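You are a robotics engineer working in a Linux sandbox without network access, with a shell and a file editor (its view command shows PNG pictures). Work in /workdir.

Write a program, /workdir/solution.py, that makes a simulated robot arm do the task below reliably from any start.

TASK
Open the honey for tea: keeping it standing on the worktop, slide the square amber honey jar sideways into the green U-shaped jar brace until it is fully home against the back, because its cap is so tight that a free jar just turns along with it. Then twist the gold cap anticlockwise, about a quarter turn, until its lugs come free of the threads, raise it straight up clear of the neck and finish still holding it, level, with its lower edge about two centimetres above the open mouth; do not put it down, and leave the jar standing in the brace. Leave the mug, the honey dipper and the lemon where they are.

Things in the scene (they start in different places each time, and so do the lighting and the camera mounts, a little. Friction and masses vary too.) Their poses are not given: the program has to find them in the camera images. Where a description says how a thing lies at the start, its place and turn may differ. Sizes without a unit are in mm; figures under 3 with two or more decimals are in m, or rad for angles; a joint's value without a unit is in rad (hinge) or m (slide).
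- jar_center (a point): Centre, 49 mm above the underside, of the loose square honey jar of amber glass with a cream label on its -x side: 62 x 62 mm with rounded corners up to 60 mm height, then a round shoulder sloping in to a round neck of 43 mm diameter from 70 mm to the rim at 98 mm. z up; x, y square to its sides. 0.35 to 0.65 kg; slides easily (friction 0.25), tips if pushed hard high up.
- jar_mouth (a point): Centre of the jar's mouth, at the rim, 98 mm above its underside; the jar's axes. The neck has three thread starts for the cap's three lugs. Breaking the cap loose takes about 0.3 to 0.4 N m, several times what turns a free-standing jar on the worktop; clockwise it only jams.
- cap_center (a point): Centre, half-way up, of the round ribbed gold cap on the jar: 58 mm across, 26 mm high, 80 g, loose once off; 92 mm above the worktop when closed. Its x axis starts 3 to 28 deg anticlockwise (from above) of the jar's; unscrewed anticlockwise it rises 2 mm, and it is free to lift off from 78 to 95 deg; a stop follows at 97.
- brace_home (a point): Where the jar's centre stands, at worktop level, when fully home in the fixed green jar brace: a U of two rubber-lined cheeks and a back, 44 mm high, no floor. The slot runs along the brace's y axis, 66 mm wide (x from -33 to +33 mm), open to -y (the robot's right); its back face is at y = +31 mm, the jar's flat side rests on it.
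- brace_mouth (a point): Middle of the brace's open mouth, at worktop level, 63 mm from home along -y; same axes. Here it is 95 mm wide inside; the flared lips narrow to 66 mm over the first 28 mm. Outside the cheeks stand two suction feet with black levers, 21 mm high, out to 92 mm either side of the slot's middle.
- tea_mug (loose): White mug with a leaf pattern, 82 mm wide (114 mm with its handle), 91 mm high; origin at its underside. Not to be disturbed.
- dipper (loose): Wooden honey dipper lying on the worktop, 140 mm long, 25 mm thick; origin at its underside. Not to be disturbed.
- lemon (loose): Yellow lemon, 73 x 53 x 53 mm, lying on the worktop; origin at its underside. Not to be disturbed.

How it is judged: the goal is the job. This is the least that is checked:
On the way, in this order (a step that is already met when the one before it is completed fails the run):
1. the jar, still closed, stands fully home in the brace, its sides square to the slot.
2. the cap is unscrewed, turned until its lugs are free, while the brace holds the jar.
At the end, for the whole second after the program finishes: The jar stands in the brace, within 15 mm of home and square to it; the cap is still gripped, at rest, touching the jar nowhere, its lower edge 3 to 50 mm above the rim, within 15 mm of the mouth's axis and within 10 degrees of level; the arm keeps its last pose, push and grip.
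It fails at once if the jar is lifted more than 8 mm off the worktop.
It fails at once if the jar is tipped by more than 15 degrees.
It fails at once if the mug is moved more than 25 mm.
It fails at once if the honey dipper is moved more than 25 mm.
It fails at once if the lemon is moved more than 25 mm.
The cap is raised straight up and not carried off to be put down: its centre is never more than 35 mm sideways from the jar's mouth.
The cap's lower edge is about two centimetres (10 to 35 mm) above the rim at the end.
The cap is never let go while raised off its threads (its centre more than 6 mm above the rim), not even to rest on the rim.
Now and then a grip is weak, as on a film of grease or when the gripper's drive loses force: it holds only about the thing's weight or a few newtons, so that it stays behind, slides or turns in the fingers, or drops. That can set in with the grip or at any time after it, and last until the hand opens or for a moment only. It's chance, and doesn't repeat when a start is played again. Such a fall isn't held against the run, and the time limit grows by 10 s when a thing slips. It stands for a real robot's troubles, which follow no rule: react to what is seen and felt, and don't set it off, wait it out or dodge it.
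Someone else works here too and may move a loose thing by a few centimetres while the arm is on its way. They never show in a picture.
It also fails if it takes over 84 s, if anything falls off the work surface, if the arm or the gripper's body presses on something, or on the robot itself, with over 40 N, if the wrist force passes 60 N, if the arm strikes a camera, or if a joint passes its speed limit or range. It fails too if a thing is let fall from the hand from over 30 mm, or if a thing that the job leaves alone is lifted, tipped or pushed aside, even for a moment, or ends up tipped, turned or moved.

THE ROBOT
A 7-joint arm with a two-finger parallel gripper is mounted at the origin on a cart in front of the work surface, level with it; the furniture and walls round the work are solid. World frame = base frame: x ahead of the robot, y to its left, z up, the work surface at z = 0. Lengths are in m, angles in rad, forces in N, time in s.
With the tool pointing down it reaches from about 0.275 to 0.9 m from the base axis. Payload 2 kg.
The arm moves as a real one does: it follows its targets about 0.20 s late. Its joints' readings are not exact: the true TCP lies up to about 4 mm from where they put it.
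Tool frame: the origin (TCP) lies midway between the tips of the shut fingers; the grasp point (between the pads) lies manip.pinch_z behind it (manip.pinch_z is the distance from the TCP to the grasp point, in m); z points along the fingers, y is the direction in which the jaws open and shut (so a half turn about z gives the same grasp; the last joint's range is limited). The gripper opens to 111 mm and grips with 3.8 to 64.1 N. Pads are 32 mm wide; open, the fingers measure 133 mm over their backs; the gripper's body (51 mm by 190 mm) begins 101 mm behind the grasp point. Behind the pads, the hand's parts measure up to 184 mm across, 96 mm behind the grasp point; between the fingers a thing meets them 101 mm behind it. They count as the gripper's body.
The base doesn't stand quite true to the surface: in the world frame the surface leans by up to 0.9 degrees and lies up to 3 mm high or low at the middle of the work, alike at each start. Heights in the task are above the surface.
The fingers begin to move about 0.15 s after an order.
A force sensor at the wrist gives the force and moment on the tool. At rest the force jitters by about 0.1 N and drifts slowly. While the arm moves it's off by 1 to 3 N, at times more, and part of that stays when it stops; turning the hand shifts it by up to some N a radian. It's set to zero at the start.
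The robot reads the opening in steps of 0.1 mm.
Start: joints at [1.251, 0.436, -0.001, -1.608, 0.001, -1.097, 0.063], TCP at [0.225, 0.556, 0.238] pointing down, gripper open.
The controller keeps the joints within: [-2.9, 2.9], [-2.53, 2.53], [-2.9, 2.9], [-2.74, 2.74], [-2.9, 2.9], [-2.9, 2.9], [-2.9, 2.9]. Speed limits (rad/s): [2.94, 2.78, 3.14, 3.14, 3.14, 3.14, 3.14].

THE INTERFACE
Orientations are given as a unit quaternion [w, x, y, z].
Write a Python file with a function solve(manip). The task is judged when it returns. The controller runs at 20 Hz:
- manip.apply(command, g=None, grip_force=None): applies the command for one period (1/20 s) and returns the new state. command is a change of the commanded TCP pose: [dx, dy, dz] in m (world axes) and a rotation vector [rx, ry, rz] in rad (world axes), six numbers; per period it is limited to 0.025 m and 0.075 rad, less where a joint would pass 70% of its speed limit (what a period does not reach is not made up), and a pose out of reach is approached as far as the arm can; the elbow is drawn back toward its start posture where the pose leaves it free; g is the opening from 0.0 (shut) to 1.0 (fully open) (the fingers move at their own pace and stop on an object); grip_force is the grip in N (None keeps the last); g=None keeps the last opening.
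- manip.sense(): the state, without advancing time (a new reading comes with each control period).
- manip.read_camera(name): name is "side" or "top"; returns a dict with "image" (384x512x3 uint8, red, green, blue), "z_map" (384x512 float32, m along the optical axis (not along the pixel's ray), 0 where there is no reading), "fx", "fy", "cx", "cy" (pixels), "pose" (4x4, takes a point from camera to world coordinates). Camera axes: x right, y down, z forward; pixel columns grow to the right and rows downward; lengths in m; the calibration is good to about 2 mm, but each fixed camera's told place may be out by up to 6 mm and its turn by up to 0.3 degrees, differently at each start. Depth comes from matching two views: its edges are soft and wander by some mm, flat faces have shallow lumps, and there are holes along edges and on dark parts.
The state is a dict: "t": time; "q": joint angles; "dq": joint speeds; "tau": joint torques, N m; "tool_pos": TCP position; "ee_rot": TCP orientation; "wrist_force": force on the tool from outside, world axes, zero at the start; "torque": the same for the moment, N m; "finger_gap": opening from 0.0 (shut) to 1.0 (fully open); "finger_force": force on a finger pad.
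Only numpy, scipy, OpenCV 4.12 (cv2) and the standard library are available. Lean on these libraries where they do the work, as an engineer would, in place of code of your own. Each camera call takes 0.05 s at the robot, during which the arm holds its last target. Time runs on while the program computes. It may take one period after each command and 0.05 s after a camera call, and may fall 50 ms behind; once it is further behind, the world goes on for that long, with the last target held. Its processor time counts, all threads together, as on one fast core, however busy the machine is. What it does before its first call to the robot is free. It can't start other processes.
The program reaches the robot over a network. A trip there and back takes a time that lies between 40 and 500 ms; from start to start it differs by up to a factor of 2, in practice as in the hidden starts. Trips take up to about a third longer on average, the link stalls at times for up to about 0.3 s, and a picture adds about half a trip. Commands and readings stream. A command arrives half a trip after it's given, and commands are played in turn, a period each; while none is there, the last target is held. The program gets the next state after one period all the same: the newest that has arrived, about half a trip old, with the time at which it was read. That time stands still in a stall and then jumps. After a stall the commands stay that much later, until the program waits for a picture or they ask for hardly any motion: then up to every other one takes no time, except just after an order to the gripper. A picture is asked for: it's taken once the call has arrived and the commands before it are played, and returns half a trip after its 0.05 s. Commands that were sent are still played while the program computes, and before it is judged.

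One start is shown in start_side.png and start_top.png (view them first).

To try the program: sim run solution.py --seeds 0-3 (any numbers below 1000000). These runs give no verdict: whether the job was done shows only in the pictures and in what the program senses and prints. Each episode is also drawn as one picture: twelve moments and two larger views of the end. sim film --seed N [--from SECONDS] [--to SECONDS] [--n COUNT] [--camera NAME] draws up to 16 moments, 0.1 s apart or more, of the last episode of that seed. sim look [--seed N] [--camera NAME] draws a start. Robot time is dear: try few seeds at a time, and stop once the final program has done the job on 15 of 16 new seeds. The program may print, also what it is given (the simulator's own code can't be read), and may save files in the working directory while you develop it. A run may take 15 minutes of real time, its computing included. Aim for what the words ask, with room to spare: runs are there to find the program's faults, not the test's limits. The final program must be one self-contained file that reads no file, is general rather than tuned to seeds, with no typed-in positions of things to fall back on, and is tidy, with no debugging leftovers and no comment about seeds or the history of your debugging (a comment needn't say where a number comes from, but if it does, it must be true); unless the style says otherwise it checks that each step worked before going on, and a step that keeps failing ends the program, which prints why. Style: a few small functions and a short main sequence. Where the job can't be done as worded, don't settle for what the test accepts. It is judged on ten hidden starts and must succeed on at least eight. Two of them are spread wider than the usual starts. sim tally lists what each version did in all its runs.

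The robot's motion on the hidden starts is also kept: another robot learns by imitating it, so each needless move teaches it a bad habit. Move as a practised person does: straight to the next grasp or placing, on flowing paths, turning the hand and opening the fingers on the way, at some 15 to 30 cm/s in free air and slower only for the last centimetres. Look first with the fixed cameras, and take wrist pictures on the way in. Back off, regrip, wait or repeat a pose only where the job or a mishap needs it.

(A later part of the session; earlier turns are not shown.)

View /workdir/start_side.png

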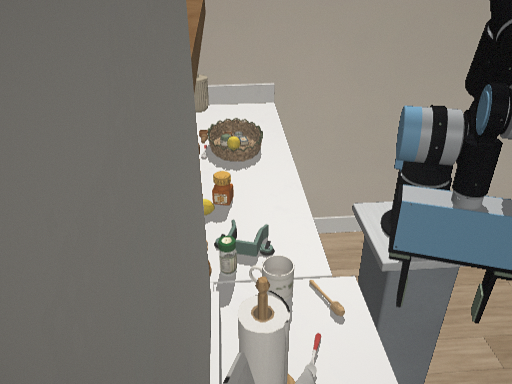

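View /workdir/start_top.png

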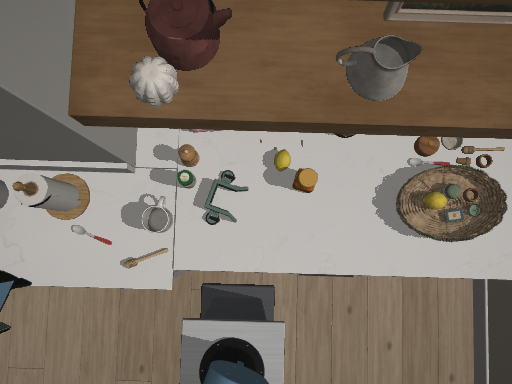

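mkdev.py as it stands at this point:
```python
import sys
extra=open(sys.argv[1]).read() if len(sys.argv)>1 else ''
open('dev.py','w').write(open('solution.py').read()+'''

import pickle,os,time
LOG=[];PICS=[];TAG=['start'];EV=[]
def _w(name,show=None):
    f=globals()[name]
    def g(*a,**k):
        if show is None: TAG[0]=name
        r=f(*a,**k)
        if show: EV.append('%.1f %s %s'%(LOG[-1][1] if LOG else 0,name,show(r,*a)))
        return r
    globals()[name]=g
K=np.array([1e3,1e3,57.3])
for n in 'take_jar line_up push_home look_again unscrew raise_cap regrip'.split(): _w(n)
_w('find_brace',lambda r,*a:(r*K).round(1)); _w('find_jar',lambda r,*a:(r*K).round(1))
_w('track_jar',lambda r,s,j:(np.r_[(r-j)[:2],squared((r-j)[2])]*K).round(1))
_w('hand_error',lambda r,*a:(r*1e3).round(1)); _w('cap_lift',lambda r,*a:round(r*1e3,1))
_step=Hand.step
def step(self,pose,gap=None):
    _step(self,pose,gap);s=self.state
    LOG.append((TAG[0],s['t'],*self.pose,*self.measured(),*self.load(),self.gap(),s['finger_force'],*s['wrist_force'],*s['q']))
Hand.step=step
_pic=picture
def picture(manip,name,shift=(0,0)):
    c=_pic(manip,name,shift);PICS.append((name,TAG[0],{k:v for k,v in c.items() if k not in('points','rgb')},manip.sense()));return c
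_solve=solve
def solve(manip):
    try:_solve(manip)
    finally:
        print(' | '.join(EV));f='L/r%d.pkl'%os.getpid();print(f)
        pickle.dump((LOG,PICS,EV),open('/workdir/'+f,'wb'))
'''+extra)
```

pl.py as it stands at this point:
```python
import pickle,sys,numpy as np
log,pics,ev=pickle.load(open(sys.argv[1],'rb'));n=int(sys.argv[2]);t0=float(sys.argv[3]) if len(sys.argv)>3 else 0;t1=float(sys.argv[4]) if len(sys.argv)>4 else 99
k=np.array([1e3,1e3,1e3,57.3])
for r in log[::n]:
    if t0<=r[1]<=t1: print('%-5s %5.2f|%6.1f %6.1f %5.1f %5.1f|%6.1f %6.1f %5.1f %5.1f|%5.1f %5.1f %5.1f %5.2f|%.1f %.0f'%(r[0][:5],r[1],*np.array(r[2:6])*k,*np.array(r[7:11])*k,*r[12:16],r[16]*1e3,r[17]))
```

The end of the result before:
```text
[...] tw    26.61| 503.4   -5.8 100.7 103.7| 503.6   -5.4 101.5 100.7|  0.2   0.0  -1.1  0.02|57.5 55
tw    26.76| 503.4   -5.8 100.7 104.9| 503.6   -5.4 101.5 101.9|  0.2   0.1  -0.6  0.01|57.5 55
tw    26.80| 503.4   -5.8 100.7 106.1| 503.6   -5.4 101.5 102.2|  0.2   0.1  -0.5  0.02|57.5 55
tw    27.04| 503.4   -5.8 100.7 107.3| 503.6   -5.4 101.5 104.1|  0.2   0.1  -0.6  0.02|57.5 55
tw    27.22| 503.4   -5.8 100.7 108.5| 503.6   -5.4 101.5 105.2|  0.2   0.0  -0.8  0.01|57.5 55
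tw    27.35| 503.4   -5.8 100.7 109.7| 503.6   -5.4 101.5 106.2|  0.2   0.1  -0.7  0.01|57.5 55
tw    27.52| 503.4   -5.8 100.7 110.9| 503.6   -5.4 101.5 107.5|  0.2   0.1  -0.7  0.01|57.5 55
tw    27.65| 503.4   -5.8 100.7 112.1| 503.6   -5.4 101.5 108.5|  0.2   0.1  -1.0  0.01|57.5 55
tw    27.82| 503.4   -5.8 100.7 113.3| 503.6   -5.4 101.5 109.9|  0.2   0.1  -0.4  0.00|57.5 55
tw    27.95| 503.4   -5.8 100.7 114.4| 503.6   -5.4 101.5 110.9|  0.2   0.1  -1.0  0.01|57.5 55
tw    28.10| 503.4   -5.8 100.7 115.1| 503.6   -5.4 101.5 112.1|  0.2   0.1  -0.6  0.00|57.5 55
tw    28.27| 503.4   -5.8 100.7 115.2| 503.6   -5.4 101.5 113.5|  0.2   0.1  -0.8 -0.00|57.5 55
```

```bash
cd /workdir; cat > x2.py <<'E'

def _solve(manip):
    hand=Hand(manip);scene=Scene(manip)
    hand.follow(timed([hand.pose, pose_over_jar(scene, HOVER_Z)], 0.30, blend=0.7))
    scene.hand_error = hand_error(scene.side(), manip.sense())
    b=scene.brace
    at=lambda y,z,x=0:np.r_[b[:2]-scene.hand_error+turned([x,y],b[2]),z,b[2],0]
    jx,jy=turned(scene.jar[:2]-b[:2],-b[2]);print(jx,jy)
    hand.step(hand.pose,0.)
    hand.follow(timed([hand.pose,at(jy-.065,.15,jx),at(jy-.065,.035,jx)],.1));hand.wait(.5);hand.tare+=hand.load()
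    TAG[0]='push'
    hand.follow(timed([hand.pose,at(-.12,.035),at(-.055,.035),at(-.02,.035)],[.03,.02,.005]),until=lambda l:np.linalg.norm(l[:2])>5)
    p=hand.measured();y=turned(p[:2]-b[:2]+scene.hand_error,-b[2])[1];print('y',y)
    hand.follow(timed([hand.pose,at(-.07,.035),at(-.07,.15)],.1));hand.open(FULL_GAP)
    hand.follow(timed([hand.pose,at(y+.042,.15),at(y+.042,CAP_Z)],.1));hand.wait(.5);scene.side();TAG[0]='grip';hand.grip();hand.wait(.5)
    TAG[0]='tw';d=np.array([0,0,0,DEG,0])
    hand.follow(timed([hand.pose,hand.pose+20*d,hand.pose+55*d,hand.pose+110*d],.1,np.array([8,25,12])*DEG),np.diag([1,1,1,0]),until=lambda l:l[3]<-.7)
E
python mkdev.py x2.py; sim run dev.py --seeds 4 | tee o.txt; f=$(grep -o 'L/r.*pkl' o.txt); python pl.py $f 10 5.5 | grep push| head -30;  python pl.py $f 3 5.5 | grep -E '^(tw|grip)'
```

```text
seed 4: stopped at 39.09 s: the program stopped with an error, or used up its computing time (39.09 s, 0.19 s of it while the program computed)
  peaks (forces smoothed over 0.04 s; joint_speed as a share of its limit): {'wrist_N': 3.0, 'joint_speed': 0.28}
  printed:
    Traceback (most recent call last):
      File "/workdir/dev.py", line 553, in solve
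        try:_solve(manip)
            ~~~~~~^^^^^^^
      File "/workdir/dev.py", line 571, in _solve
        hand.follow(timed([hand.pose,at(y+.042,.15),at(y+.042,CAP_Z)],.1));hand.wait(.5);scene.side();TAG[0]='grip';hand.grip();hand.wait(.5)
                                                                                                                    ~~~~~~~~~^^
      File "/workdir/dev.py", line 348, in grip
        check(self.on_cap(), "the fingers missed the cap")
        ~~~~~^^^^^^^^^^^^^^^^^^^^^^^^^^^^^^^^^^^^^^^^^^^^^
      File "/workdir/dev.py", line 40, in check
        raise Mishap(why)
    program.Mishap: the fingers missed the cap
    0.12947470070526132 -0.43296395667611964
    y -0.020332823333372312
    0.0 find_brace [455.7  95.7 -17.4] | 0.0 find_jar [ 449.9 -356.2  -17. ] | 0.0 track_jar [10.9  9.7  3. ] | 4.5 hand_error [-8.3  0.5]
    L/r1413.pkl
seed 4 drawn, picture: /workdir/pics/film_15_4.png
1 run
push   8.16| 438.6 -413.4  35.0 -17.4| 438.9 -418.1  35.7 -17.4| -0.0  -0.0   0.1  0.00|0.5 0
push   8.67| 438.2 -398.4  35.0 -17.4| 438.2 -409.0  35.8 -17.4| -0.0  -0.1   0.4  0.00|0.5 0
push   9.17| 437.8 -383.4  35.0 -17.4| 438.2 -394.2  35.9 -17.4| -0.4  -1.2   1.3 -0.01|0.5 1
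push   9.67| 437.4 -368.4  35.0 -17.4| 438.1 -378.8  35.8 -17.4| -0.0  -1.7   1.7 -0.03|0.5 1
push  10.17| 437.0 -353.4  35.0 -17.4| 437.6 -363.8  35.8 -17.4| -0.0  -2.0   2.9 -0.03|0.5 1
push  10.67| 436.6 -338.4  35.0 -17.4| 437.1 -348.7  35.7 -17.4| -0.1  -1.9   2.5 -0.04|0.5 1
push  11.16| 436.2 -323.4  35.0 -17.4| 436.7 -333.9  35.7 -17.4| -0.2  -1.9   2.5 -0.03|0.5 1
push  11.67| 435.8 -308.4  35.0 -17.4| 436.2 -318.6  35.7 -17.4| -0.3  -1.8   1.8 -0.03|0.5 1
push  12.16| 435.4 -293.4  35.0 -17.4| 435.8 -303.9  35.7 -17.3| -0.4  -1.6   2.1 -0.03|0.5 1
push  12.63| 435.0 -278.4  35.0 -17.4| 435.8 -289.8  35.6 -17.3| -0.6  -1.5   1.8 -0.03|0.5 1
push  13.16| 434.6 -263.4  35.0 -17.4| 435.1 -274.8  35.6 -17.4| -0.6  -1.1   0.0 -0.02|0.5 0
push  13.67| 434.2 -248.5  35.0 -17.4| 434.7 -259.6  35.7 -17.4| -0.7  -0.9   0.7 -0.02|0.5 0
push  14.14| 433.8 -233.5  35.0 -17.4| 434.4 -245.4  35.7 -17.4| -0.7  -0.8   0.5 -0.01|0.5 0
push  14.66| 433.4 -218.5  35.0 -17.4| 434.0 -229.9  35.7 -17.4| -0.5  -0.6   0.7 -0.01|0.5 0
push  15.16| 433.0 -203.5  35.0 -17.4| 433.7 -214.9  35.7 -17.4| -0.0  -0.0  -0.2  0.00|0.5 0
push  15.66| 432.6 -188.5  35.0 -17.4| 433.2 -200.0  35.7 -17.4| -0.0  -0.0   0.3  0.00|0.5 0
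push  16.16| 432.2 -173.5  35.0 -17.4| 432.7 -185.0  35.7 -17.4| -0.1  -0.1   0.4  0.00|0.5 0
push  16.65| 431.8 -158.5  35.0 -17.4| 432.4 -170.2  35.7 -17.4| -0.0  -0.0   0.2  0.00|0.5 0
push  17.16| 431.4 -143.5  35.0 -17.4| 432.0 -155.0  35.7 -17.4| -0.1  -0.1   0.6  0.00|0.5 0
push  17.67| 431.0 -128.5  35.0 -17.4| 431.5 -139.7  35.7 -17.4| -0.0  -0.0   0.3  0.00|0.5 0
push  18.16| 430.6 -113.5  35.0 -17.4| 431.1 -125.0  35.7 -17.4|  0.0  -0.1   0.4  0.01|0.5 0
push  18.67| 430.2  -98.5  35.0 -17.4| 430.7 -109.8  35.7 -17.4| -0.0  -0.0   0.4 -0.00|0.5 0
push  19.16| 429.8  -83.5  35.0 -17.4| 430.4  -95.0  35.7 -17.4| -0.0  -0.0   0.3  0.00|0.5 0
push  19.65| 429.4  -68.5  35.0 -17.4| 430.0  -80.3  35.7 -17.4| -0.0   0.0   0.4  0.01|0.5 0
push  20.12| 429.0  -53.5  35.0 -17.4| 429.6  -66.0  35.7 -17.4| -0.1  -0.0   0.2  0.01|0.5 0
push  20.67| 428.6  -38.5  35.0 -17.4| 429.2  -49.8  35.7 -17.4| -0.1  -0.0   0.5  0.00|0.5 0
push  21.16| 428.2  -23.6  35.0 -17.4| 428.7  -35.0  35.7 -17.4| -0.1  -0.0   0.7  0.01|0.5 0
push  21.67| 430.2  -12.4  35.0 -17.4| 428.6  -20.2  35.7 -17.4| -0.0  -0.0   0.6  0.00|0.5 0
push  22.16| 433.2   -2.9  35.0 -17.4| 431.3  -10.1  36.2 -17.4| -0.0  -0.1   0.5  0.01|0.5 0
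push  22.67| 436.2    6.7  35.0 -17.4| 434.1   -0.6  35.8 -17.4| -0.0  -0.1   0.3  0.00|0.5 0
grip  37.78| 470.4  115.9  92.0 -17.4| 470.7  116.5  92.7 -17.4| -0.0  -0.0   0.1  0.00|111.0 0
grip  37.92| 470.4  115.9  92.0 -17.4| 470.6  116.6  92.7 -17.4|  0.0  -0.1   0.0 -0.00|111.0 0
grip  38.08| 470.4  115.9  92.0 -17.4| 470.6  116.5  92.7 -17.4|  0.0   0.0   0.2  0.00|103.0 0
grip  38.23| 470.4  115.9  92.0 -17.4| 470.6  116.4  92.7 -17.4| -0.0  -0.0   0.4  0.00|63.1 0
grip  38.38| 470.4  115.9  92.0 -17.4| 470.5  116.4  92.7 -17.4|  0.0   0.0   0.3  0.00|19.9 0
grip  38.52| 470.4  115.9  92.0 -17.4| 470.5  116.4  92.7 -17.4| -0.0   0.0   0.3  0.01|0.9 0
grip  38.68| 470.4  115.9  92.0 -17.4| 470.5  116.3  92.6 -17.4| -0.0   0.0   0.2  0.01|0.5 0
grip  38.83| 470.4  115.9  92.0 -17.4| 470.5  116.3  92.6 -17.4| -0.0   0.0   0.1  0.01|0.5 0
grip  38.94| 470.4  115.9  92.0 -17.4| 470.4  116.3  92.6 -17.4| -0.0  -0.0   0.2  0.00|0.5 0
```

```bash
cd /workdir; sed -i 's/;print(jx,jy)/;print(jx,jy);assert jy>-.16/' x2.py; python mkdev.py x2.py; sim run dev.py --seeds 2 | tee o.txt; grep -q Assert o.txt && (sim run dev.py --seeds 5 | tee o.txt); f=$(grep -o 'L/r.*pkl' o.txt); python pl.py $f 10 5.5 | grep push| head -30;  python pl.py $f 3 5.5 | grep -E '^(tw|grip)'
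```

```text
seed 2: ran (30.03 s, 0.2 s of it while the program computed)
  peaks (forces smoothed over 0.04 s; joint_speed as a share of its limit): {'wrist_N': 10.72, 'joint_speed': 0.24}
  printed:
    0.01835570620752523 -0.1296637028453379
    y -0.045732240335288624
    0.0 find_brace [518.7 -14.7 -16.7] | 0.0 find_jar [ 499.  -144.2  -19.8] | 0.0 track_jar [ 3.5 18.1  2.3] | 3.8 hand_error [ 1.3 -0.1]
    L/r1461.pkl
seed 2 drawn, picture: /workdir/pics/film_16_2.png
1 run
push   7.34| 479.4 -198.1  35.0 -16.7| 479.2 -205.8  35.7 -16.7| -0.0  -0.0  -0.2 -0.01|0.5 0
push   7.85| 480.2 -183.1  35.0 -16.7| 479.7 -195.7  35.7 -16.7|  0.0   0.0  -0.3  0.00|0.5 0
push   8.35| 480.9 -168.1  35.0 -16.7| 480.5 -181.0  35.8 -16.7|  0.0  -1.5  -0.3 -0.04|0.5 1
push   8.85| 481.7 -153.2  35.0 -16.7| 481.4 -165.8  35.8 -16.7|  0.2  -1.8   1.2 -0.03|0.5 1
push   9.35| 482.5 -138.2  35.0 -16.7| 482.1 -150.8  35.8 -16.7|  0.1  -2.1   2.8 -0.03|0.5 1
push   9.85| 484.1 -125.5  35.0 -16.7| 482.8 -135.7  35.7 -16.7|  0.0  -2.1   2.4 -0.03|0.5 1
push  10.35| 487.0 -115.9  35.0 -16.7| 484.6 -123.8  35.7 -16.7| -0.5  -2.0   2.5 -0.00|0.5 1
push  10.86| 489.9 -106.3  35.0 -16.7| 487.5 -114.0  35.7 -16.7| -0.6  -2.1   3.3 -0.00|0.5 1
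push  11.36| 492.7  -96.8  35.0 -16.7| 490.1 -104.4  35.5 -16.7| -0.6  -2.0   2.3  0.01|0.5 1
push  11.85| 495.6  -87.2  35.0 -16.7| 493.3  -94.8  35.7 -16.7| -0.4  -1.2  -1.0 -0.00|0.5 1
push  12.35| 498.5  -77.6  35.0 -16.7| 496.3  -85.4  36.0 -16.7| -0.8  -1.3  -1.1  0.02|0.5 1
push  12.85| 501.3  -68.4  35.0 -16.7| 499.1  -75.9  35.8 -16.7| -0.7  -1.3  -0.7  0.01|0.5 1
push  13.35| 502.3  -65.1  35.0 -16.7| 501.7  -67.3  35.7 -16.7| -0.7  -1.3  -1.3  0.01|0.5 1
push  13.86| 503.0  -62.7  35.0 -16.7| 502.5  -64.5  35.7 -16.7| -1.0  -1.8   0.6  0.01|0.5 1
push  14.35| 503.7  -60.3  35.0 -16.7| 503.3  -62.1  35.6 -16.7| -1.1  -2.3   3.1  0.02|0.5 2
push  14.86| 504.4  -57.9  35.0 -16.7| 504.0  -59.5  35.5 -16.7| -0.8  -2.2   3.0  0.00|0.5 1
push  15.36| 504.6  -57.4  35.0 -16.7| 504.5  -58.4  35.7 -16.7| -1.0  -7.7   1.1  0.02|0.5 4
push  15.86| 497.3  -81.5  51.1 -16.7| 503.7  -61.6  35.9 -16.5|  0.1   0.2   0.1 -0.00|0.5 0
push  16.36| 497.3  -81.7 100.9 -16.7| 497.6  -81.1  65.0 -16.7|  0.0  -0.0   0.2  0.00|0.5 0
push  16.79| 497.3  -81.7 146.3 -16.7| 497.6  -81.1 107.7 -16.7| -0.0   0.0  -0.5  0.01|0.5 0
push  17.35| 497.3  -81.7 150.0 -16.7| 497.7  -81.3 149.1 -16.7| -0.0  -0.0  -0.0 -0.00|0.5 0
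push  17.85| 497.3  -81.7 150.0 -16.7| 497.4  -81.2 150.6 -16.7|  0.0   0.0  -0.2  0.00|108.4 0
push  18.35| 505.2  -55.3 150.0 -16.7| 498.6  -77.4 150.9 -16.9| -0.1  -0.2  -0.2 -0.00|111.0 0
push  18.85| 516.2  -18.8 138.1 -16.7| 511.6  -34.6 150.3 -16.7|  0.0   0.0  -0.3  0.00|111.0 0
push  19.35| 516.3  -18.2  94.6 -16.7| 516.6  -18.7 127.7 -16.7|  0.0  -0.0   0.2  0.00|111.0 0
push  19.84| 516.3  -18.2  92.0 -16.7| 516.1  -17.8  94.3 -16.7|  0.0  -0.0  -0.4 -0.00|111.0 0
grip  20.38| 516.3  -18.2  92.0 -16.7| 516.6  -17.7  92.9 -16.7|  0.0   0.0  -0.6 -0.00|111.0 0
grip  20.53| 516.3  -18.2  92.0 -16.7| 516.6  -17.7  92.7 -16.7|  0.0   0.0  -0.5 -0.01|103.0 0
grip  20.69| 516.3  -18.2  92.0 -16.7| 516.6  -17.7  92.7 -16.7|  0.0   0.0  -0.1  0.00|60.8 0
grip  20.83| 516.3  -18.2  92.0 -16.7| 516.6  -17.6  92.7 -16.7|  0.2   0.8   1.2  0.03|57.5 55
grip  20.99| 516.3  -18.2  92.0 -16.7| 516.5  -17.6  92.7 -16.7|  0.1   0.8   1.2  0.03|57.5 55
grip  21.13| 516.3  -18.2  92.0 -16.7| 516.5  -17.6  92.7 -16.7|  0.2   0.7   1.4  0.02|57.5 55
grip  21.28| 516.3  -18.2  92.0 -16.7| 516.5  -17.6  92.7 -16.7|  0.2   0.7   1.3  0.02|57.5 55
tw    21.43| 516.3  -18.2  92.0 -16.7| 516.5  -17.6  92.7 -16.7|  0.2   1.0   2.9  0.02|57.5 55
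tw    21.59| 516.3  -18.2  92.1 -16.5| 516.5  -17.6  92.7 -16.7|  0.4   1.1   2.7  0.01|57.5 55
tw    21.73| 516.3  -18.1  92.2 -15.7| 516.5  -17.6  92.7 -16.7|  0.4   1.1   2.6 -0.01|57.5 55
tw    21.89| 516.3  -18.1  92.2 -14.5| 516.5  -17.7  92.7 -16.4|  0.1   1.4   3.1 -0.07|57.5 55
tw    22.03| 516.3  -18.0  92.4 -13.3| 516.7  -17.7  92.6 -15.6| -1.7   1.2  10.3 -0.03|57.5 55
tw    22.18| 516.3  -18.0  92.8 -12.1| 516.9  -17.7  92.7 -14.5| -0.2   0.9   7.2 -0.05|57.5 55
tw    22.33| 516.3  -17.9  93.0 -10.9| 516.8  -17.7  92.7 -13.3|  0.7   0.7   4.1 -0.06|57.5 55
tw    22.48| 516.3  -17.9  93.1  -9.7| 516.5  -17.6  92.9 -12.1|  1.5  -0.1  -1.9 -0.06|57.5 55
tw    22.63| 516.3  -17.9  93.0  -8.5| 516.0  -17.7  93.0 -10.9|  0.6  -0.8  -4.2 -0.04|57.5 55
tw    22.78| 516.3  -18.0  92.9  -7.3| 515.8  -17.7  93.3  -9.7| -0.2  -1.4  -4.7 -0.05|57.5 55
tw    22.93| 516.3  -18.0  92.7  -6.1| 515.9  -17.7  93.4  -8.6| -0.8  -1.5  -5.0 -0.07|57.5 55
tw    23.09| 516.3  -18.1  92.5  -4.9| 515.9  -17.7  93.4  -7.3| -1.1  -1.4  -4.3 -0.07|57.5 55
tw    23.23| 516.3  -18.2  92.4  -3.7| 515.9  -17.7  93.4  -6.1| -1.5  -1.3  -2.5 -0.07|57.5 55
tw    23.38| 516.2  -18.2  92.4  -2.5| 516.1  -17.7  93.4  -5.0| -2.3  -1.0  -0.5 -0.05|57.5 55
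tw    23.53| 516.0  -18.3  92.4  -1.3| 516.2  -17.8  93.3  -3.7| -2.7  -0.9   1.1 -0.05|57.5 55
tw    23.68| 515.8  -18.3  92.4  -0.1| 516.3  -17.8  93.3  -2.5| -2.8  -0.8   2.2 -0.05|57.5 55
tw    23.83| 515.7  -18.3  92.5   1.1| 516.3  -17.9  93.2  -1.3| -2.7  -0.9   3.0 -0.06|57.5 55
tw    23.97| 515.5  -18.3  92.5   2.4| 516.2  -17.9  93.2  -0.2| -2.5  -1.0   2.7 -0.06|57.5 55
tw    24.14| 515.4  -18.4  92.6   4.4| 516.1  -17.9  93.2   1.2| -2.0  -1.1   2.4 -0.06|57.5 55
tw    24.24| 515.3  -18.4  92.7   7.7| 516.1  -17.9  93.3   2.1| -1.6  -1.2   1.9 -0.07|57.5 55
tw    24.43| 515.2  -18.5  92.7  11.4| 516.0  -18.0  93.3   4.8| -0.9  -1.6   1.3 -0.07|57.5 55
tw    24.58| 515.2  -18.6  92.7  15.2| 515.9  -18.0  93.4   7.9| -0.8  -1.5   1.3 -0.06|57.5 55
tw    24.72| 515.2  -18.6  92.7  18.9| 515.8  -18.1  93.5  11.1| -0.9  -1.3   1.2 -0.05|57.5 55
tw    24.88| 515.1  -18.7  92.8  22.7| 515.8  -18.2  93.6  15.2| -1.1  -1.2   2.4 -0.05|57.5 55
tw    25.02| 515.1  -18.7  92.8  26.4| 515.8  -18.2  93.6  18.7| -1.2  -0.9   2.2 -0.03|57.5 55
tw    25.18| 515.0  -18.8  92.9  30.2| 515.7  -18.3  93.7  22.7| -1.3  -0.9   2.9 -0.03|57.5 55
tw    25.34| 515.0  -18.8  93.0  33.9| 515.7  -18.4  93.8  25.6| -1.2  -0.8   2.7 -0.03|57.5 55
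tw    25.48| 514.9  -18.8  93.1  37.3| 515.7  -18.4  93.8  28.3| -1.2  -1.4   5.2 -0.04|57.5 55
tw    25.63| 514.9  -18.9  93.3  39.7| 515.7  -18.5  93.9  31.7| -1.2  -1.5   4.8 -0.02|57.5 55
tw    25.77| 514.8  -19.0  93.5  41.6| 515.6  -18.5  94.0  35.0| -1.1  -1.4   4.5 -0.01|57.5 55
tw    25.93| 514.8  -19.0  93.6  43.4| 515.6  -18.5  94.1  38.1| -1.1  -1.1   3.5 -0.00|57.5 55
tw    26.08| 514.7  -19.1  93.7  45.2| 515.5  -18.5  94.2  40.4| -1.0  -0.9   3.6  0.00|57.5 55
tw    26.24| 514.7  -19.1  93.8  47.0| 515.5  -18.5  94.2  42.4| -1.1  -0.6   3.1  0.00|57.5 55
tw    26.37| 514.7  -19.1  93.9  48.8| 515.4  -18.5  94.3  43.9| -0.6  -0.0   2.2 -0.00|57.5 55
tw    26.54| 514.7  -19.1  94.0  50.6| 515.3  -18.5  94.4  46.1|  0.0  -0.6   2.0  0.00|57.5 55
tw    26.69| 514.7  -19.1  94.0  52.4| 515.1  -18.5  94.5  47.7|  0.3  -1.6   2.1 -0.00|57.5 55
tw    26.83| 514.7  -19.2  94.1  54.2| 514.9  -18.7  94.5  49.0|  0.4  -0.9   2.3  0.01|57.5 55
tw    26.98| 514.7  -19.2  94.1  56.0| 514.7  -18.9  94.5  50.7|  0.4  -0.6   1.6  0.01|57.5 55
tw    27.13| 514.7  -19.3  94.1  57.8| 514.6  -18.9  94.6  52.5|  0.4  -0.9   1.3  0.02|57.5 55
tw    27.28| 514.7  -19.3  94.1  59.6| 514.6  -18.9  94.7  54.3|  0.4  -1.0   0.7  0.02|57.5 55
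tw    27.43| 514.7  -19.3  94.1  61.4| 514.7  -18.8  94.7  56.0|  0.2  -1.1   0.8  0.01|57.5 55
tw    27.59| 514.7  -19.4  94.1  63.2| 514.7  -18.8  94.8  58.0|  0.2  -0.9   0.4  0.02|57.5 55
tw    27.73| 514.7  -19.4  94.1  65.0| 514.7  -18.9  94.8  59.6|  0.1  -1.4   0.4 -0.00|57.5 55
tw    27.87| 514.7  -19.5  94.1  66.8| 514.8  -19.2  94.9  61.3|  0.4  -2.3  -0.2 -0.03|57.5 55
tw    28.03| 514.7  -19.7  94.1  68.6| 515.1  -19.4  95.0  63.3|  1.5  -3.4  -0.6 -0.14|57.5 55
tw    28.18| 514.7  -19.9  94.1  70.4| 515.0  -19.5  95.1  64.9| -0.1  -4.4   0.3 -0.28|57.5 55
tw    28.33| 514.7  -20.2  94.1  72.2| 514.6  -19.7  95.1  66.8| -0.7  -5.5   1.3 -0.58|57.5 55
tw    28.49| 514.7  -20.6  94.2  74.0| 514.6  -19.8  95.1  68.5|  0.0  -6.2   0.9 -1.17|57.5 55
```

```bash
cd /workdir; python pl.py L/r1461.pkl 1 20.6 22.5; python pl.py L/r1262.pkl 1 5.6 7.4
```

```text
grip  20.64| 516.3  -18.2  92.0 -16.7| 516.6  -17.7  92.7 -16.7|  0.0   0.0  -0.0  0.01|74.9 0
grip  20.69| 516.3  -18.2  92.0 -16.7| 516.6  -17.7  92.7 -16.7|  0.0   0.0  -0.1  0.00|60.8 0
grip  20.73| 516.3  -18.2  92.0 -16.7| 516.5  -17.7  92.7 -16.7| -0.6   0.9   0.7  0.04|57.5 55
grip  20.78| 516.3  -18.2  92.0 -16.7| 516.5  -17.6  92.7 -16.7|  0.2   0.8   1.1  0.04|57.5 55
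grip  20.83| 516.3  -18.2  92.0 -16.7| 516.6  -17.6  92.7 -16.7|  0.2   0.8   1.2  0.03|57.5 55
grip  20.88| 516.3  -18.2  92.0 -16.7| 516.5  -17.6  92.7 -16.7|  0.2   0.8   1.3  0.03|57.5 55
grip  20.92| 516.3  -18.2  92.0 -16.7| 516.5  -17.6  92.7 -16.7|  0.2   0.7   1.3  0.03|57.5 55
grip  20.99| 516.3  -18.2  92.0 -16.7| 516.5  -17.6  92.7 -16.7|  0.1   0.8   1.2  0.03|57.5 55
grip  21.03| 516.3  -18.2  92.0 -16.7| 516.5  -17.6  92.7 -16.7|  0.2   0.7   1.2  0.03|57.5 55
grip  21.09| 516.3  -18.2  92.0 -16.7| 516.5  -17.6  92.7 -16.7|  0.2   0.7   1.3  0.04|57.5 55
grip  21.13| 516.3  -18.2  92.0 -16.7| 516.5  -17.6  92.7 -16.7|  0.2   0.7   1.4  0.02|57.5 55
grip  21.18| 516.3  -18.2  92.0 -16.7| 516.5  -17.6  92.7 -16.7|  0.1   0.7   1.4  0.02|57.5 55
grip  21.24| 516.3  -18.2  92.0 -16.7| 516.5  -17.6  92.7 -16.7|  0.2   0.7   1.3  0.02|57.5 55
grip  21.28| 516.3  -18.2  92.0 -16.7| 516.5  -17.6  92.7 -16.7|  0.2   0.7   1.3  0.02|57.5 55
grip  21.34| 516.3  -18.2  92.0 -16.7| 516.5  -17.6  92.7 -16.7|  0.2   0.2   1.3  0.02|57.5 55
grip  21.37| 516.3  -18.2  92.0 -16.7| 516.5  -17.6  92.7 -16.7|  0.2   0.4   1.6  0.02|57.5 55
tw    21.43| 516.3  -18.2  92.0 -16.7| 516.5  -17.6  92.7 -16.7|  0.2   1.0   2.9  0.02|57.5 55
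tw    21.47| 516.3  -18.2  92.0 -16.7| 516.5  -17.6  92.7 -16.7|  0.3   1.0   3.0  0.02|57.5 55
tw    21.52| 516.3  -18.2  92.1 -16.6| 516.5  -17.6  92.7 -16.7|  0.5   1.0   2.7  0.02|57.5 55
tw    21.59| 516.3  -18.2  92.1 -16.5| 516.5  -17.6  92.7 -16.7|  0.4   1.1   2.7  0.01|57.5 55
tw    21.62| 516.3  -18.2  92.1 -16.3| 516.5  -17.6  92.7 -16.7|  0.4   1.1   2.6  0.01|57.5 55
tw    21.68| 516.3  -18.1  92.1 -16.0| 516.5  -17.6  92.7 -16.7|  0.4   1.1   2.7  0.00|57.5 55
tw    21.73| 516.3  -18.1  92.2 -15.7| 516.5  -17.6  92.7 -16.7|  0.4   1.1   2.6 -0.01|57.5 55
tw    21.78| 516.3  -18.1  92.2 -15.3| 516.5  -17.6  92.7 -16.6|  0.4   1.2   2.7 -0.03|57.5 55
tw    21.83| 516.3  -18.1  92.2 -14.9| 516.5  -17.6  92.7 -16.5|  0.3   1.0   2.6 -0.04|57.5 55
tw    21.89| 516.3  -18.1  92.2 -14.5| 516.5  -17.7  92.7 -16.4|  0.1   1.4   3.1 -0.07|57.5 55
tw    21.93| 516.3  -18.1  92.3 -14.1| 516.5  -17.7  92.7 -16.2| -0.8   1.5   4.3 -0.05|57.5 55
tw    21.99| 516.3  -18.0  92.3 -13.7| 516.6  -17.7  92.6 -15.9| -1.5   1.3   8.5 -0.05|57.5 55
tw    22.03| 516.3  -18.0  92.4 -13.3| 516.7  -17.7  92.6 -15.6| -1.7   1.2  10.3 -0.03|57.5 55
tw    22.09| 516.3  -18.0  92.6 -12.9| 516.8  -17.7  92.6 -15.2| -1.3   1.2   9.2 -0.04|57.5 55
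tw    22.14| 516.3  -18.0  92.7 -12.5| 516.8  -17.7  92.6 -14.8| -0.6   1.0   8.2 -0.06|57.5 55
tw    22.18| 516.3  -18.0  92.8 -12.1| 516.9  -17.7  92.7 -14.5| -0.2   0.9   7.2 -0.05|57.5 55
tw    22.23| 516.3  -18.0  92.9 -11.7| 516.9  -17.7  92.7 -14.1|  0.2   0.8   6.0 -0.06|57.5 55
tw    22.28| 516.3  -17.9  93.0 -11.3| 516.9  -17.7  92.7 -13.7|  0.4   0.7   5.2 -0.06|57.5 55
tw    22.33| 516.3  -17.9  93.0 -10.9| 516.8  -17.7  92.7 -13.3|  0.7   0.7   4.1 -0.06|57.5 55
tw    22.39| 516.3  -17.9  93.1 -10.5| 516.8  -17.7  92.8 -12.9|  1.2   0.4   2.0 -0.05|57.5 55
tw    22.43| 516.3  -17.9  93.1 -10.1| 516.7  -17.6  92.8 -12.5|  1.3   0.2  -0.0 -0.04|57.5 55
tw    22.48| 516.3  -17.9  93.1  -9.7| 516.5  -17.6  92.9 -12.1|  1.5  -0.1  -1.9 -0.06|57.5 55
take_  5.63| 566.1 -203.0  92.0   1.1| 566.1 -202.5  92.4   1.1|  0.0   0.0  -0.1 -0.01|84.2 0
take_  5.69| 566.1 -203.0  92.0   1.1| 566.1 -202.5  92.3   1.1| -0.0   0.0  -0.1 -0.00|67.9 0
take_  5.74| 566.1 -203.0  92.0   1.1| 566.2 -202.7  92.3   1.1|  0.2   0.1  -0.2  0.01|57.8 55
take_  5.78| 566.1 -203.0  92.0   1.1| 566.2 -202.6  92.4   1.1|  0.3  -0.6  -1.6 -0.01|57.7 55
take_  5.83| 566.1 -203.0  92.0   1.1| 566.2 -202.6  92.4   1.1|  0.5  -0.4  -2.9 -0.00|57.7 55
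take_  5.89| 566.1 -203.0  92.0   1.1| 566.2 -202.5  92.4   1.1|  0.5  -0.5  -3.5 -0.00|57.7 55
line_  5.93| 566.0 -203.0  92.0   1.1| 566.1 -202.4  92.4   1.1|  0.4  -0.4  -3.6 -0.01|57.7 55
line_  5.98| 565.6 -203.0  91.9   1.1| 566.1 -202.4  92.4   1.1|  0.4  -0.3  -3.7 -0.01|57.7 55
line_  6.03| 564.6 -203.0  91.9   1.1| 566.1 -202.4  92.4   1.1|  0.4  -0.2  -4.1 -0.01|57.7 55
line_  6.09| 562.7 -203.1  91.8   1.0| 566.0 -202.4  92.4   1.1|  0.4  -0.2  -4.3 -0.01|57.7 55
line_  6.12| 559.6 -203.2  91.8   0.8| 566.1 -202.4  92.5   1.1|  0.4  -0.1  -4.4 -0.01|57.7 55
line_  6.19| 555.1 -203.3  91.7   0.6| 566.0 -202.4  92.5   1.1|  0.6  -0.0  -4.3 -0.02|57.7 55
line_  6.22| 549.2 -203.4  91.7   0.3| 565.9 -202.4  92.4   1.1|  0.8   0.1  -4.1 -0.02|57.7 55
line_  6.29| 542.2 -203.5  91.6  -0.1| 565.1 -202.4  92.4   1.0|  1.1   0.3  -3.0 -0.02|57.7 55
line_  6.34| 534.1 -203.5  91.6  -0.5| 563.8 -202.5  92.4   1.0|  1.5   0.5  -1.9 -0.02|57.7 55
line_  6.38| 525.5 -203.4  91.6  -1.0| 562.1 -202.6  92.4   0.9|  1.6   0.4  -1.4 -0.01|57.7 55
line_  6.43| 516.6 -203.2  91.6  -1.5| 559.0 -202.8  92.5   0.7|  1.8   0.3  -1.1 -0.02|57.7 55
line_  6.49| 507.6 -202.8  91.6  -2.1| 554.2 -202.8  92.4   0.5|  2.3   0.2   0.7 -0.02|57.7 55
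line_  6.54| 498.7 -202.2  91.6  -2.7| 549.0 -202.7  92.5   0.3|  2.7   0.3   1.6 -0.02|57.7 55
line_  6.58| 489.7 -201.4  91.6  -3.3| 544.8 -202.6  92.5   0.1|  2.6   0.3   1.3 -0.01|57.7 55
line_  6.63| 480.9 -200.2  91.6  -4.0| 536.1 -202.5  92.6  -0.4|  2.1   0.3   0.8 -0.02|57.7 55
line_  6.69| 472.1 -198.7  91.6  -4.7| 526.5 -202.5  92.7  -0.9|  1.9   0.2   0.8 -0.03|57.7 55
line_  6.74| 463.4 -196.7  91.6  -5.5| 517.9 -202.4  92.8  -1.4|  1.6   0.2   0.8 -0.02|57.7 55
line_  6.78| 455.2 -193.9  91.6  -6.4| 510.7 -202.1  92.8  -1.9|  1.7   0.0   0.3 -0.02|57.7 55
line_  6.84| 447.5 -190.4  91.6  -7.4| 500.5 -201.5  92.9  -2.6|  1.7  -0.0   1.0 -0.02|57.7 55
line_  6.89| 440.6 -186.2  91.6  -8.4| 491.8 -200.8  93.0  -3.2|  1.8   0.0   2.2 -0.01|57.7 55
line_  6.94| 434.9 -181.6  91.6  -9.5| 483.0 -200.0  93.1  -4.0|  1.8  -0.3   1.6 -0.03|57.7 55
line_  6.99| 430.3 -176.8  91.6 -10.5| 474.3 -198.7  93.1  -4.7|  1.7  -0.5   1.7 -0.02|57.7 55
line_  7.04| 427.0 -172.3  91.6 -11.4| 465.8 -196.9  93.2  -5.6|  1.6  -0.8   2.3 -0.02|57.7 55
line_  7.09| 424.8 -168.4  91.7 -12.1| 457.8 -194.3  93.3  -6.5|  1.4  -1.0   2.6 -0.02|57.7 55
line_  7.13| 423.6 -165.4  91.7 -12.7| 451.5 -191.6  93.4  -7.3|  1.3  -1.1   2.8 -0.03|57.7 55
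line_  7.19| 422.9 -163.3  91.7 -13.0| 443.7 -187.2  93.5  -8.5|  1.1  -1.3   2.7 -0.02|57.7 55
line_  7.22| 422.7 -162.1  91.7 -13.2| 439.8 -184.3  93.5  -9.1|  1.0  -1.5   1.9 -0.02|57.7 55
line_  7.28| 422.7 -161.6  91.7 -13.3| 434.9 -180.0  93.6 -10.0|  0.9  -1.5   1.6 -0.02|57.7 55
line_  7.34| 422.7 -161.4  91.8 -13.3| 430.0 -174.3  93.7 -11.0|  0.7  -1.7   2.3 -0.02|57.7 55
line_  7.38| 422.7 -161.4  91.8 -13.3| 427.9 -171.2  93.7 -11.5|  0.6  -1.8   2.7 -0.02|57.7 55
```

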